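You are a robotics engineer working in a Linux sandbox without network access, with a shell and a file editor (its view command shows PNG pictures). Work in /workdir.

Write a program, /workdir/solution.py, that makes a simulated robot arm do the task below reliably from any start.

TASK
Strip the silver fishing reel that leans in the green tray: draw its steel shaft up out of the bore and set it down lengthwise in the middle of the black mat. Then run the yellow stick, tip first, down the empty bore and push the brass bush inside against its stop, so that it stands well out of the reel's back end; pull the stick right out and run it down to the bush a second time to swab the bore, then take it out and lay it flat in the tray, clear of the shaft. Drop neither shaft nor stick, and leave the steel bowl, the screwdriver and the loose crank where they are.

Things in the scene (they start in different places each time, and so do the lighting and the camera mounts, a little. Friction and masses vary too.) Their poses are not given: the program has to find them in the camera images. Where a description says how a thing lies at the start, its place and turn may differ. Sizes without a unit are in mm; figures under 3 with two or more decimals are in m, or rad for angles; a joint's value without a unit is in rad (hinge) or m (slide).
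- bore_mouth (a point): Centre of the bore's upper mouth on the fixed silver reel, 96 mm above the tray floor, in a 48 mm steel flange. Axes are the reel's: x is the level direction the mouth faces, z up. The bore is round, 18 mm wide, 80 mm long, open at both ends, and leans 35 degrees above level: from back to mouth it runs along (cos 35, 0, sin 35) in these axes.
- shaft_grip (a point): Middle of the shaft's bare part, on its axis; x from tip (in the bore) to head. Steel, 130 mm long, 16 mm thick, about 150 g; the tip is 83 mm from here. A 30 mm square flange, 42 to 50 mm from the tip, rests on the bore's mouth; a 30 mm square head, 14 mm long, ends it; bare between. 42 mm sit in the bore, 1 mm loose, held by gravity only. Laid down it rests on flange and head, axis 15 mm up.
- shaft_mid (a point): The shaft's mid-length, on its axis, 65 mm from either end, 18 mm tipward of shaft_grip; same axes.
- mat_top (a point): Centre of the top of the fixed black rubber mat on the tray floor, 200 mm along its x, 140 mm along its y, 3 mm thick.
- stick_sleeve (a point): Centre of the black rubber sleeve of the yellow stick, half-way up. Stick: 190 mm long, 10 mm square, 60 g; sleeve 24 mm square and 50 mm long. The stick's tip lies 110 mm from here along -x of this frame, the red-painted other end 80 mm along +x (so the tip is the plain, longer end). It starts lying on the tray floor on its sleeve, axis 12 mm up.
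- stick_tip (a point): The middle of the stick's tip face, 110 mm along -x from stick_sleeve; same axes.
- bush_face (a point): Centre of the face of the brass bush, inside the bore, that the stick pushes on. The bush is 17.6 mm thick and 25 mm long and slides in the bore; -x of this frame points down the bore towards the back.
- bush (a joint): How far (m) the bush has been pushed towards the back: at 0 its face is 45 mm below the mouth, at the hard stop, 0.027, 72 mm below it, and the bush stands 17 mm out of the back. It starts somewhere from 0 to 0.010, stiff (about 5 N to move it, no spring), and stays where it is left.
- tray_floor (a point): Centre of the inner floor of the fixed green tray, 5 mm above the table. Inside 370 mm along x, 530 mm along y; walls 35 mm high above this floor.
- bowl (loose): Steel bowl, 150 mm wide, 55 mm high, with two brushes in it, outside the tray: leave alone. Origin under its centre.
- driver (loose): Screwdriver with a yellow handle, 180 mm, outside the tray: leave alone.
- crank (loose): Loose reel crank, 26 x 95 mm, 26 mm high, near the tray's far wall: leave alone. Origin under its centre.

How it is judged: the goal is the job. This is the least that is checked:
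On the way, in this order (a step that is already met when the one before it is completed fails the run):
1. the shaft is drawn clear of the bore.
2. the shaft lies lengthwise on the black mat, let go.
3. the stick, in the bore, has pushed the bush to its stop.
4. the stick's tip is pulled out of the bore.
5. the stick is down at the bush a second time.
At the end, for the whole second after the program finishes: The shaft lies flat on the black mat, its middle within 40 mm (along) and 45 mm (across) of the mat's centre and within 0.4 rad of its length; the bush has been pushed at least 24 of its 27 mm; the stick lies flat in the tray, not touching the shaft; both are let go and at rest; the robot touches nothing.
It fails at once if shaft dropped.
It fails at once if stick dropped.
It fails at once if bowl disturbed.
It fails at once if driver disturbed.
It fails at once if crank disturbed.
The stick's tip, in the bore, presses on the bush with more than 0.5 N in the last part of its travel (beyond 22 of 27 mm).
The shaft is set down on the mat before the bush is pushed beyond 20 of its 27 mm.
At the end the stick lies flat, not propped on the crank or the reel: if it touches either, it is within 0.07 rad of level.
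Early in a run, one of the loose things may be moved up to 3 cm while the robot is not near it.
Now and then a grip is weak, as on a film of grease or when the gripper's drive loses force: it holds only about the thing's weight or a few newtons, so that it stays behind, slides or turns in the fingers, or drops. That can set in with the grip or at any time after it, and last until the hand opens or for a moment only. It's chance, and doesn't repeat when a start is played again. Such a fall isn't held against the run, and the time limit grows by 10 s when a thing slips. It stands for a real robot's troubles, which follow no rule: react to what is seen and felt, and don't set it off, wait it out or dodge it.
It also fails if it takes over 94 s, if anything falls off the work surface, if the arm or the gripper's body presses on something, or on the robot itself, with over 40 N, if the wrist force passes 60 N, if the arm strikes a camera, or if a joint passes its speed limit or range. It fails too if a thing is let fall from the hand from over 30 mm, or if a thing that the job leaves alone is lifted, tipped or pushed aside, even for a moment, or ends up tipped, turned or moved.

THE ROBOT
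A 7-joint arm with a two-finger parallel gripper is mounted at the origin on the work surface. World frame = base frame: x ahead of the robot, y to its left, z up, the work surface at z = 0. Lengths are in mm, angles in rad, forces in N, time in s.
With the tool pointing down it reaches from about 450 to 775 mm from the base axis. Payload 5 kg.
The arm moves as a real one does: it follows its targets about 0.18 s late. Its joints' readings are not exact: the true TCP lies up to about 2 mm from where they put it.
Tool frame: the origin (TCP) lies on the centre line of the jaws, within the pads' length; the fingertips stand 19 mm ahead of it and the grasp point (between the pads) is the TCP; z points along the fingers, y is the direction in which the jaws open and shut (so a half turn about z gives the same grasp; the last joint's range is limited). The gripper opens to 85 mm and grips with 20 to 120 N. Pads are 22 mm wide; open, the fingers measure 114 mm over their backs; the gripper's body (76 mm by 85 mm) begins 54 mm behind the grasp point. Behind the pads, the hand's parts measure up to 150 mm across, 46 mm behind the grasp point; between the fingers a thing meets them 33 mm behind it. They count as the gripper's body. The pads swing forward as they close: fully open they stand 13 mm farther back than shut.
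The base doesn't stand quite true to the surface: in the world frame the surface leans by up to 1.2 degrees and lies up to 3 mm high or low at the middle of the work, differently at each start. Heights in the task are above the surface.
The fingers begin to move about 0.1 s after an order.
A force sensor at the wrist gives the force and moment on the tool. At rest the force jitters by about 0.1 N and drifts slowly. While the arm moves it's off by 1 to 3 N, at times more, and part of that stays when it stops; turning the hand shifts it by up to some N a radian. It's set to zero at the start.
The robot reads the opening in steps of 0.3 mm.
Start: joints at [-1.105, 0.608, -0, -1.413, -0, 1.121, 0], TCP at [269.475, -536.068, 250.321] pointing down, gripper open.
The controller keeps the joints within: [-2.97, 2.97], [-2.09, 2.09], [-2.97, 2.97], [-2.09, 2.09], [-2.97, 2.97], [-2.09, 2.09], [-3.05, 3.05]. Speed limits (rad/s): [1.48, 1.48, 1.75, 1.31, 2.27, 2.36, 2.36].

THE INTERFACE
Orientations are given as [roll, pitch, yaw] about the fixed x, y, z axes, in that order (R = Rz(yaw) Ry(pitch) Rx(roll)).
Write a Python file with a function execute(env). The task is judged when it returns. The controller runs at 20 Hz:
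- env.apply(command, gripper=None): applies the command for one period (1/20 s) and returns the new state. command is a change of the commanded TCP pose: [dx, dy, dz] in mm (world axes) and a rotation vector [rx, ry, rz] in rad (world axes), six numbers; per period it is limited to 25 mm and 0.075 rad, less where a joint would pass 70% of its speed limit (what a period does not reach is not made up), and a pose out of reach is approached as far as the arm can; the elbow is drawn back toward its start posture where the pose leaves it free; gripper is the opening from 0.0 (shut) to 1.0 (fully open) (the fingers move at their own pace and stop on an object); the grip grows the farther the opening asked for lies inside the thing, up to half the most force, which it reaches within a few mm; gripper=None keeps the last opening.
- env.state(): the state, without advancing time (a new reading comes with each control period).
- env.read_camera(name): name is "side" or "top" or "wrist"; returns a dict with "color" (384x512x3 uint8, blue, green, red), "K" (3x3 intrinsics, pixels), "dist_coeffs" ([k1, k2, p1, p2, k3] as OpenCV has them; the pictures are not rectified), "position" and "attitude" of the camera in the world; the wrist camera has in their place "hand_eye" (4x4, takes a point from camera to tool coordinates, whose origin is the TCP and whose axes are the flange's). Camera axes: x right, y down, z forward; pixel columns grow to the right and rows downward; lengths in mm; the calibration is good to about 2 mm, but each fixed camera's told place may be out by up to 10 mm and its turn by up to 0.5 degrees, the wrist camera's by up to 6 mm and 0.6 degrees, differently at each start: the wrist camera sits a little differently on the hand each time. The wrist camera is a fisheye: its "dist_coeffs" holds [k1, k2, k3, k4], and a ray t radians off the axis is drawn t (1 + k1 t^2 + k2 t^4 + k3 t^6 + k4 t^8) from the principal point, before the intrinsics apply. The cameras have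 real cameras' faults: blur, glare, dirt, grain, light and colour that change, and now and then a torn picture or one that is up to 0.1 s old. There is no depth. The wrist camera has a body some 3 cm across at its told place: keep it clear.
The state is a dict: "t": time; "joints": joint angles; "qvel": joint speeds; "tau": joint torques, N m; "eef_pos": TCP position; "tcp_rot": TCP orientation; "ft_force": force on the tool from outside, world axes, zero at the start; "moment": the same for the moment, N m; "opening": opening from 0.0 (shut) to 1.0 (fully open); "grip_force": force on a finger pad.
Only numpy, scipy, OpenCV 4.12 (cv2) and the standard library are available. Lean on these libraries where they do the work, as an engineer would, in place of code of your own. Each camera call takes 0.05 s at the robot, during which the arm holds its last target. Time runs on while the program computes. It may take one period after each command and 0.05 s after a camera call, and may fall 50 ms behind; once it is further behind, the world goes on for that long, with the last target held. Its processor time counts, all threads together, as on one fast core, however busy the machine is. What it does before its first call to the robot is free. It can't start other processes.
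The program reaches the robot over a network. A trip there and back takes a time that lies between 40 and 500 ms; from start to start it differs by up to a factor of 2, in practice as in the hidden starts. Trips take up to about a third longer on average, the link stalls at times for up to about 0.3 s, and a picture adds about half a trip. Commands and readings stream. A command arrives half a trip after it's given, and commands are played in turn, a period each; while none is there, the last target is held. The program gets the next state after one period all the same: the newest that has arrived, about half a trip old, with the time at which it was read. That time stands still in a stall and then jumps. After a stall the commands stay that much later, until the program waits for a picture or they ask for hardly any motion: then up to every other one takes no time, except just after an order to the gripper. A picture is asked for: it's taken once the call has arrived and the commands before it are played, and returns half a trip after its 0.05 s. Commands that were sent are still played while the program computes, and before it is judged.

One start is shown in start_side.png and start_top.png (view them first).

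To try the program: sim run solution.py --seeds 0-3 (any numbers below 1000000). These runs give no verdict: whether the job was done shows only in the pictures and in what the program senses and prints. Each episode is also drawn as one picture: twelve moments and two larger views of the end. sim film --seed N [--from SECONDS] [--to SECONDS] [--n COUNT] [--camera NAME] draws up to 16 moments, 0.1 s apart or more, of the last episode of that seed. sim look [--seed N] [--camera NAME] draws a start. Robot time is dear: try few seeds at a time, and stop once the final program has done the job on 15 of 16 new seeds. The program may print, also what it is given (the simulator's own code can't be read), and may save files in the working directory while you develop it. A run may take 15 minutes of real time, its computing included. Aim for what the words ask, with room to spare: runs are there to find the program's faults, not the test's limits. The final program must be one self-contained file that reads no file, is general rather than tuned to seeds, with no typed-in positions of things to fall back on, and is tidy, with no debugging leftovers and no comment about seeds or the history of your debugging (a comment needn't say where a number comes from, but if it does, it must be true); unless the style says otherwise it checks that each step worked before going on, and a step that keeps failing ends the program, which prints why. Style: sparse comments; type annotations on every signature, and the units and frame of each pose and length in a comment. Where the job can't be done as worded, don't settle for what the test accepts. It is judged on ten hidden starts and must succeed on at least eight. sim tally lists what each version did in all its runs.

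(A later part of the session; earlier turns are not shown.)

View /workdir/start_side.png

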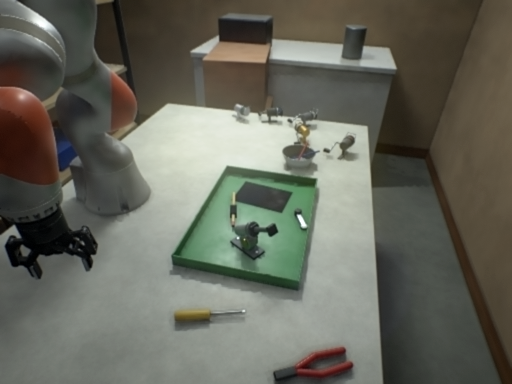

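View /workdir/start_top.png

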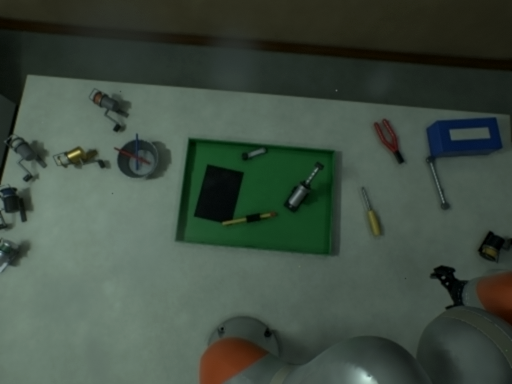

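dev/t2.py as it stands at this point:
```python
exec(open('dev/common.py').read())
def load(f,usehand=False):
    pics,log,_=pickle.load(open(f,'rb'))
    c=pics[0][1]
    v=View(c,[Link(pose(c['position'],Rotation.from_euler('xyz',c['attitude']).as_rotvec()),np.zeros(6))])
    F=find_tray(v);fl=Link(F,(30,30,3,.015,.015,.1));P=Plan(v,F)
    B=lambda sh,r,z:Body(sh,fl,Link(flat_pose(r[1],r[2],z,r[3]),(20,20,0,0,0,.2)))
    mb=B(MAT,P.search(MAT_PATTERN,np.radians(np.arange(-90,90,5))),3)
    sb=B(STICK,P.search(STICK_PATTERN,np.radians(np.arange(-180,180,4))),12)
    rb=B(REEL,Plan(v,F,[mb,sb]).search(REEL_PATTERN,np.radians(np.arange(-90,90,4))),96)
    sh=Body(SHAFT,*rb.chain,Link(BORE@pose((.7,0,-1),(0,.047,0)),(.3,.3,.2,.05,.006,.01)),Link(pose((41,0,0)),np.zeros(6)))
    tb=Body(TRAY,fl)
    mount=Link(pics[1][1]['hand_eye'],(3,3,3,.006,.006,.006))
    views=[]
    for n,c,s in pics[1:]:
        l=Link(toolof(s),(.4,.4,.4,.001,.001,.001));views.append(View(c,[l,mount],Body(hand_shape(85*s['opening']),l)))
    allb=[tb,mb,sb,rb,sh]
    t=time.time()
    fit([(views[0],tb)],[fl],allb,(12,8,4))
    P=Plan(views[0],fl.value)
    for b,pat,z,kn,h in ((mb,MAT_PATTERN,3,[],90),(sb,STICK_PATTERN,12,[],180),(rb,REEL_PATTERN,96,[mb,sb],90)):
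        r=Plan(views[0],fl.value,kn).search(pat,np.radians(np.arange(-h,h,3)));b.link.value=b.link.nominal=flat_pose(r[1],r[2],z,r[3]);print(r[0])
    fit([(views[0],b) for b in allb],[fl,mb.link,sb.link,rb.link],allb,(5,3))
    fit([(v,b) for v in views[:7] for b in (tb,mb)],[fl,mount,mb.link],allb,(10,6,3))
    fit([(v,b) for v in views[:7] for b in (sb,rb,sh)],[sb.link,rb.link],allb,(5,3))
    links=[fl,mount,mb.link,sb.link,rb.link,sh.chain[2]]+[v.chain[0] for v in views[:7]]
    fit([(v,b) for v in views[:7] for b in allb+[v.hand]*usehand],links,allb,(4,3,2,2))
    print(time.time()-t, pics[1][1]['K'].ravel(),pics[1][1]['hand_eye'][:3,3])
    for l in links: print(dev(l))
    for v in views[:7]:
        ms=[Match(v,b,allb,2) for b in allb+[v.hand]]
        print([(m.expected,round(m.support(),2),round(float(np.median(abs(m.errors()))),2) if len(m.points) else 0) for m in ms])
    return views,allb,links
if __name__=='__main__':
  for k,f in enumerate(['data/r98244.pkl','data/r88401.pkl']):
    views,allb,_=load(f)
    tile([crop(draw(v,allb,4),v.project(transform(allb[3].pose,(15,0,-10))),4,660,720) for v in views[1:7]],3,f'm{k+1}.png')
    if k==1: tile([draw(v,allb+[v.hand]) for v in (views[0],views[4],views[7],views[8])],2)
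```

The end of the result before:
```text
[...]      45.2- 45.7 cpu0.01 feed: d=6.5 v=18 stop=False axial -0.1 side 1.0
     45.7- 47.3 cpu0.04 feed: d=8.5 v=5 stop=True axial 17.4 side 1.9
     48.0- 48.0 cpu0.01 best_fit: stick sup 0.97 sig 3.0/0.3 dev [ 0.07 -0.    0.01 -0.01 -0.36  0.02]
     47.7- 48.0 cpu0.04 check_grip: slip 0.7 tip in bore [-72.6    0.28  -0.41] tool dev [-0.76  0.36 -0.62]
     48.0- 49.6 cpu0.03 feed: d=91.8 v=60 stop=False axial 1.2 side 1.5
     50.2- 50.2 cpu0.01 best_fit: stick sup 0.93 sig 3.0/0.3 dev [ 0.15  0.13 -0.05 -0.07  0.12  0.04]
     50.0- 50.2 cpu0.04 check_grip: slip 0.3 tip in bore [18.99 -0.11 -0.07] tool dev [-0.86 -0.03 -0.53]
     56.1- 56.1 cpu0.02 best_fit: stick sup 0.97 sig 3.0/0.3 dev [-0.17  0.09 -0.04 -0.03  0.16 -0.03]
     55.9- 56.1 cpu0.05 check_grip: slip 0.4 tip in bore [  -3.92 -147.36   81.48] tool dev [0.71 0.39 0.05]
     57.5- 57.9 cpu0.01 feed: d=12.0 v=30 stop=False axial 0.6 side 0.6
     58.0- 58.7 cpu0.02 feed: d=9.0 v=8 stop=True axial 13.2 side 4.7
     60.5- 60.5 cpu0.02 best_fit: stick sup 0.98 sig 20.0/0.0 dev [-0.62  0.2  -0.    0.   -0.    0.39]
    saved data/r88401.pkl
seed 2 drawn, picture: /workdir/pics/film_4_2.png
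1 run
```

```bash
cd /workdir; cat > dev/show.py <<'E'
exec(open('dev/common.py').read())
pics,log,extra=pickle.load(open(f'data/r{sys.argv[1]}.pkl','rb'))
t0,t1=(float(sys.argv[2]),float(sys.argv[3])) if len(sys.argv)>2 else (0,999)
T=[]
for i,cam,bodies,sup in extra:
    if not t0<=pics[i][2]['t']<=t1: continue
    v=View(pics[i][1],[Link(cam,np.zeros(6))]);bs=[Body(globals()[n],Link(p,np.zeros(6))) for n,p in bodies]
    im=crop(draw(v,bs,2),v.project(bs[0].pose[:3,3])-(0,30),2,490,440).copy()
    T.append(cv2.putText(im,f"{pics[i][2]['t']:.1f} {bodies[0][0]} {sup:.2f}",(5,20),0,.6,(0,0,255),2))
tile(T[:16],4)
E
cat > dev/log.py <<'E'
exec(open('dev/common.py').read())
pics,log,extra=pickle.load(open(f'data/r{sys.argv[1]}.pkl','rb'))
p=np.array([269.4785, -536.0703,  250.3229])
for k,(c,g,s) in enumerate(log):
    p=p+c[:3]
    if (len(sys.argv)>2 and float(sys.argv[2])<=s['t']<=float(sys.argv[3]) and k%int((sys.argv+[1])[4])==0) or (len(sys.argv)==2 and norm(s['ft_force'])>18): print(f"{s['t']:.2f}",p,p-s['eef_pos'],'F',s['ft_force'],g and round(g*85,1),round(s['opening']*85,1),round(s['grip_force']),s['joints'][[3,6]])
E
python3 dev/show.py 88401; python3 dev/log.py 88401; echo; python3 dev/log.py 88401 17.5 18.9; echo;python3 dev/log.py 88401 34.3 35.3; echo;python3 dev/log.py 88401 37 43 6; echo;python3 dev/log.py 88401 58.4 59.5
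```

View /workdir/m.png

View /workdir/pics/film_4_2.png

```text
18.01 [513.64 149.67  34.76] [-0.17 -0.07  0.35] F [-0.11 -1.73 27.34] 28.0 13.7 61 [-1.43  0.4 ]
18.05 [513.64 149.67  34.76] [-0.18 -0.08  0.46] F [-0.68 -2.56 35.77] None 13.7 62 [-1.43  0.4 ]
18.11 [513.64 149.67  34.76] [-0.2  -0.1   0.59] F [-1.95 -3.48 47.23] None 13.7 63 [-1.43  0.4 ]
18.16 [513.64 149.67  34.76] [-0.2  -0.11  0.59] F [-1.98 -3.68 46.6 ] None 13.7 63 [-1.43  0.4 ]
18.21 [513.64 149.67  34.76] [-0.18 -0.09  0.39] F [-1.88 -2.38 30.84] None 13.7 62 [-1.43  0.4 ]
24.95 [ 524.46 -142.03   26.41] [-0.    0.01 -0.07] F [-4.82  1.79 17.33] 17.0 23.0 35 [-1.85  0.43]
47.36 [561.84   7.19 129.85] [ 0.07 -0.29  0.1 ] F [14.18 -3.24 11.55] None 22.2 59 [-1.94 -2.43]
47.41 [561.84   7.19 129.85] [ 0.11 -0.32  0.14] F [15.52 -3.62 13.17] None 22.2 59 [-1.94 -2.43]
47.46 [561.84   7.19 129.85] [ 0.15 -0.35  0.17] F [17.04 -3.64 14.54] None 22.2 60 [-1.94 -2.43]
47.51 [561.84   7.19 129.85] [ 0.2  -0.38  0.21] F [18.21 -3.77 15.49] None 22.2 60 [-1.94 -2.43]
47.56 [561.84   7.19 129.85] [ 0.19 -0.4   0.2 ] F [17.73 -3.74 15.19] None 22.2 60 [-1.94 -2.43]
58.79 [ 590.98 -116.63   27.58] [0.17 0.05 0.44] F [-7.51  0.76 20.37] 36.0 22.2 61 [-1.24  2.68]
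58.85 [ 590.98 -116.63   27.58] [0.21 0.06 0.59] F [-8.66  1.27 25.71] None 22.2 62 [-1.24  2.69]
58.89 [ 590.98 -116.63   27.58] [0.19 0.05 0.47] F [-7.37  0.9  20.22] None 22.2 61 [-1.24  2.69]

17.51 [513.64 149.67  35.05] [ 0.02  0.   -2.75] F [ 0.33 -0.1  -1.71] None 13.7 59 [-1.43  0.4 ]
17.56 [513.64 149.67  34.66] [ 0.02  0.01 -2.72] F [ 0.29  0.08 -1.1 ] None 13.7 59 [-1.43  0.4 ]
17.60 [513.64 149.67  34.27] [ 0.02  0.01 -2.78] F [ 0.46 -0.19 -0.97] None 13.7 59 [-1.43  0.4 ]
17.66 [513.64 149.67  33.88] [ 0.01  0.   -2.7 ] F [-0.01 -0.21 -1.23] None 13.7 59 [-1.43  0.4 ]
17.70 [513.64 149.67  33.49] [ 0.02  0.   -2.76] F [ 0.25 -0.23 -1.45] None 13.7 59 [-1.43  0.4 ]
17.76 [513.64 149.67  33.1 ] [ 0.01  0.   -2.69] F [ 0.15 -0.04 -1.31] None 13.7 59 [-1.43  0.4 ]
17.81 [513.64 149.67  32.71] [ 0.01  0.   -2.69] F [-0.04  0.18 -0.96] None 13.7 59 [-1.43  0.4 ]
17.85 [513.64 149.67  32.32] [ 0.01  0.   -2.76] F [ 0.87 -0.11  0.94] None 13.7 59 [-1.43  0.4 ]
17.90 [513.64 149.67  31.92] [-0.09  0.   -2.83] F [ 1.57 -0.35  3.92] None 13.7 59 [-1.43  0.4 ]
17.95 [513.64 149.67  34.76] [-0.15 -0.05  0.21] F [ 0.88 -0.67 15.68] None 13.7 60 [-1.43  0.4 ]
18.01 [513.64 149.67  34.76] [-0.17 -0.07  0.35] F [-0.11 -1.73 27.34] 28.0 13.7 61 [-1.43  0.4 ]
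18.05 [513.64 149.67  34.76] [-0.18 -0.08  0.46] F [-0.68 -2.56 35.77] None 13.7 62 [-1.43  0.4 ]
18.11 [513.64 149.67  34.76] [-0.2  -0.1   0.59] F [-1.95 -3.48 47.23] None 13.7 63 [-1.43  0.4 ]
18.16 [513.64 149.67  34.76] [-0.2  -0.11  0.59] F [-1.98 -3.68 46.6 ] None 13.7 63 [-1.43  0.4 ]
18.21 [513.64 149.67  34.76] [-0.18 -0.09  0.39] F [-1.88 -2.38 30.84] None 13.7 62 [-1.43  0.4 ]
18.26 [513.64 149.67  34.76] [-0.13 -0.07  0.32] F [-0.77  0.85  1.74] None 16.1 1 [-1.43  0.4 ]
18.30 [513.64 149.67  34.76] [-0.1  -0.04  0.49] F [-0.01  0.33  0.22] None 22.0 0 [-1.43  0.4 ]
18.35 [513.64 149.67  34.76] [-0.03 -0.01  0.4 ] F [0.35 0.1  0.3 ] None 27.6 0 [-1.43  0.4 ]
18.41 [514.51 149.39  37.31] [ 0.86 -0.28  2.8 ] F [0.21 0.42 0.54] None 28.1 0 [-1.43  0.4 ]
18.46 [516.12 148.86  42.45] [ 2.46 -0.81  7.84] F [0.14 0.29 0.39] None 28.1 0 [-1.43  0.4 ]
18.51 [517.72 148.34  50.3 ] [ 4.07 -1.33 15.64] F [ 0.07  0.42 -0.05] None 28.1 0 [-1.43  0.4 ]
18.56 [519.32 147.82  60.86] [ 5.68 -1.85 26.16] F [-0.03  0.3   0.11] None 28.1 0 [-1.43  0.4 ]
18.60 [520.92 147.3   74.14] [ 7.27 -2.37 39.34] F [-0.12  0.38 -0.53] None 28.1 0 [-1.43  0.4 ]
18.65 [522.53 146.77  90.13] [ 8.71 -2.81 54.66] F [-0.11  0.14 -0.84] None 28.1 0 [-1.43  0.4 ]
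18.71 [524.13 146.25 108.84] [ 9.65 -3.09 71.01] F [-0.37  0.46 -1.37] None 28.1 0 [-1.43  0.4 ]
18.75 [524.86 146.01 125.96] [ 9.61 -3.08 84.97] F [ 0.12  0.71 -2.1 ] None 28.1 0 [-1.43  0.4 ]
18.81 [524.86 146.01 140.49] [ 8.21 -2.63 92.61] F [ 0.46  0.27 -1.67] None 28.1 0 [-1.43  0.4 ]
18.86 [524.86 146.01 152.31] [ 6.77 -2.2  95.97] F [ 0.49  0.76 -2.73] None 28.1 0 [-1.42  0.4 ]
18.90 [524.86 146.01 161.42] [ 5.46 -1.82 96.11] F [ 0.3  -0.03 -3.09] None 28.1 0 [-1.42  0.41]

34.33 [561.06   0.9  128.87] [-2.25  0.21 -1.55] F [ 3.6  -0.15  2.65] None 22.2 59 [-1.91  2.28]
34.38 [560.86   0.91 128.73] [-2.26  0.2  -1.56] F [ 3.35 -0.16  2.78] None 22.2 59 [-1.91  2.28]
34.42 [560.66   0.92 128.59] [-2.25  0.2  -1.55] F [ 3.44 -0.1   2.73] None 22.2 59 [-1.92  2.28]
34.47 [560.46   0.93 128.45] [-2.29  0.2  -1.58] F [ 3.73 -0.16  2.39] None 22.2 59 [-1.92  2.28]
34.47 [560.26   0.94 128.31] [-2.49  0.21 -1.72] F [ 3.73 -0.16  2.39] None 22.2 59 [-1.92  2.28]
34.47 [560.06   0.95 128.17] [-2.68  0.22 -1.86] F [ 3.73 -0.16  2.39] None 22.2 59 [-1.92  2.28]
34.62 [559.86   0.96 128.03] [-2.42  0.25 -1.65] F [6.23 0.23 5.04] None 22.2 59 [-1.92  2.28]
34.67 [559.66   0.97 127.89] [-2.58  0.29 -1.75] F [7.54 0.29 6.07] None 22.2 59 [-1.92  2.28]
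34.72 [559.47   0.98 127.75] [-2.73  0.33 -1.85] F [8.99 0.16 7.32] None 22.2 59 [-1.92  2.29]
34.77 [559.27   0.99 127.61] [-2.88  0.37 -1.94] F [10.82  0.27  9.11] None 22.2 59 [-1.92  2.29]
34.83 [562.12   0.84 129.62] [0.01 0.26 0.1 ] F [12.53  0.46 10.34] None 22.2 59 [-1.92  2.29]
35.27 [564.53   0.72 131.3 ] [2.39 0.09 1.72] F [8.78 0.47 7.57] None 22.2 59 [-1.92  2.3 ]

37.08 [636.75  -2.99 181.96] [ 1.25 -0.12  0.9 ] F [ 0.08  0.06 -0.69] None 22.2 59 [-1.68  2.5 ]
37.59 [636.44  -2.8  181.75] [-0.27  0.2  -0.16] F [-0.16 -0.5  -0.35] None 22.2 59 [-1.67  2.5 ]
37.91 [635.7   -2.34 181.26] [-0.73  0.48 -0.47] F [-1.02 -0.18 -0.01] None 22.2 59 [-1.68  2.4 ]
38.20 [634.95  -1.88 180.77] [-0.85  0.64 -0.51] F [-0.76  0.65 -1.18] None 22.2 59 [-1.68  2.21]
38.51 [634.21  -1.42 180.27] [-0.81  0.63 -0.49] F [-0.42 -0.18 -1.8 ] None 22.2 59 [-1.69  1.92]
38.81 [633.47  -0.96 179.78] [-0.83  0.63 -0.52] F [ 0.23 -0.25 -1.92] None 22.2 59 [-1.69  1.64]
39.11 [632.72  -0.5  179.29] [-0.85  0.62 -0.53] F [ 0.36 -0.89 -1.69] None 22.2 59 [-1.7   1.36]
39.41 [631.98  -0.04 178.8 ] [-0.86  0.62 -0.55] F [-0.19  0.63 -0.25] None 22.2 59 [-1.7   1.07]
39.71 [631.24   0.42 178.3 ] [-0.87  0.6  -0.56] F [ 0.64 -0.53 -0.84] None 22.2 59 [-1.71  0.78]
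40.01 [630.49   0.88 177.81] [-0.89  0.6  -0.57] F [-0.97 -0.13  0.19] None 22.2 59 [-1.71  0.47]
40.30 [629.75   1.34 177.32] [-0.91  0.62 -0.59] F [-0.01  1.03 -1.31] None 22.2 59 [-1.72  0.17]
40.61 [629.01   1.8  176.83] [-0.9   0.61 -0.58] F [ 0.42 -0.2  -0.43] None 22.2 59 [-1.72 -0.16]
40.91 [628.26   2.26 176.33] [-0.91  0.61 -0.58] F [ 0.89  0.8  -1.14] None 22.2 59 [-1.72 -0.49]
41.20 [627.52   2.72 175.84] [-0.94  0.62 -0.6 ] F [-0.61  0.07  0.11] None 22.2 59 [-1.72 -0.82]
41.51 [626.78   3.18 175.35] [-0.93  0.61 -0.59] F [ 0.1  -0.34 -0.22] None 22.2 59 [-1.72 -1.17]
41.80 [626.03   3.64 174.86] [-0.96  0.62 -0.6 ] F [-0.95  0.2  -1.9 ] None 22.2 59 [-1.73 -1.51]
42.11 [625.58   3.92 174.55] [-0.65  0.44 -0.4 ] F [-0.82  0.64 -0.92] None 22.2 59 [-1.73 -1.87]
42.40 [625.58   3.92 174.55] [-0.08 -0.01  0.01] F [ 0.21 -0.75 -0.46] None 22.2 59 [-1.73 -2.17]
42.70 [625.58   3.92 174.55] [ 0.08 -0.02  0.12] F [-0.68 -0.75 -0.46] None 22.2 59 [-1.72 -2.25]

58.44 [ 590.98 -116.63   27.43] [ 0.03 -0.01 -2.07] F [-0.04 -0.44 -0.53] None 22.2 59 [-1.25  2.67]
58.50 [ 590.98 -116.63   27.03] [ 0.03  0.   -1.99] F [-0.35 -0.56 -0.6 ] None 22.2 59 [-1.25  2.67]
58.54 [ 590.98 -116.63   26.64] [ 0.03 -0.01 -2.05] F [-0.24  0.01  0.01] None 22.2 59 [-1.25  2.67]
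58.60 [ 590.98 -116.63   26.25] [ 0.03 -0.   -1.98] F [-0.19  0.14 -0.12] None 22.2 59 [-1.25  2.67]
58.64 [ 590.98 -116.63   25.86] [ 0.03 -0.   -2.04] F [-0.01  0.26  0.07] None 22.2 59 [-1.25  2.68]
58.69 [ 590.98 -116.63   25.47] [ 0.06  0.01 -2.11] F [-2.59  0.04  6.63] None 22.2 60 [-1.25  2.68]
58.74 [ 590.98 -116.63   27.58] [0.11 0.03 0.24] F [-5.16  0.23 12.85] None 22.2 60 [-1.25  2.68]
58.79 [ 590.98 -116.63   27.58] [0.17 0.05 0.44] F [-7.51  0.76 20.37] 36.0 22.2 61 [-1.24  2.68]
58.85 [ 590.98 -116.63   27.58] [0.21 0.06 0.59] F [-8.66  1.27 25.71] None 22.2 62 [-1.24  2.69]
58.89 [ 590.98 -116.63   27.58] [0.19 0.05 0.47] F [-7.37  0.9  20.22] None 22.2 61 [-1.24  2.69]
58.95 [ 590.98 -116.63   27.58] [0.13 0.03 0.28] F [-2.99  1.16  5.  ] None 23.8 9 [-1.24  2.69]
58.99 [ 590.98 -116.63   27.58] [-0.01  0.02  0.36] F [-0.36 -0.19 -0.1 ] None 29.5 0 [-1.25  2.69]
59.04 [ 590.98 -116.63   27.58] [-0.01  0.    0.29] F [-0.44 -0.23  0.01] None 35.6 0 [-1.25  2.69]
59.10 [ 591.6  -116.55   30.22] [0.62 0.09 2.83] F [-0.25 -0.16  0.1 ] None 35.9 0 [-1.25  2.69]
59.14 [ 592.74 -116.39   35.52] [1.76 0.24 8.06] F [-0.36 -0.04 -0.03] None 35.9 0 [-1.25  2.7 ]
59.19 [ 593.88 -116.23   43.53] [ 2.9   0.4  15.98] F [-0.38  0.12 -0.58] None 35.9 0 [-1.25  2.7 ]
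59.24 [ 595.01 -116.08   54.25] [ 3.96  0.52 26.16] F [-0.62 -0.13 -0.88] None 35.9 0 [-1.24  2.7 ]
59.29 [ 596.15 -115.92   67.69] [ 4.79  0.61 37.91] F [-1.29 -0.24 -0.73] None 35.9 0 [-1.24  2.7 ]
59.34 [ 597.29 -115.76   83.84] [ 5.35  0.66 50.67] F [-1.34 -0.26 -1.79] None 35.9 0 [-1.24  2.7 ]
59.40 [ 598.42 -115.6   102.71] [ 5.52  0.67 62.95] F [-1.13 -1.51 -2.02] None 35.9 0 [-1.24  2.71]
59.45 [ 598.94 -115.53  120.7 ] [ 5.02  0.6  72.74] F [-0.15  0.22 -2.4 ] None 35.9 0 [-1.24  2.71]
59.49 [ 598.94 -115.53  136.04] [ 4.08  0.48 79.35] F [-0.81  0.5  -2.3 ] None 35.9 0 [-1.24  2.71]
```

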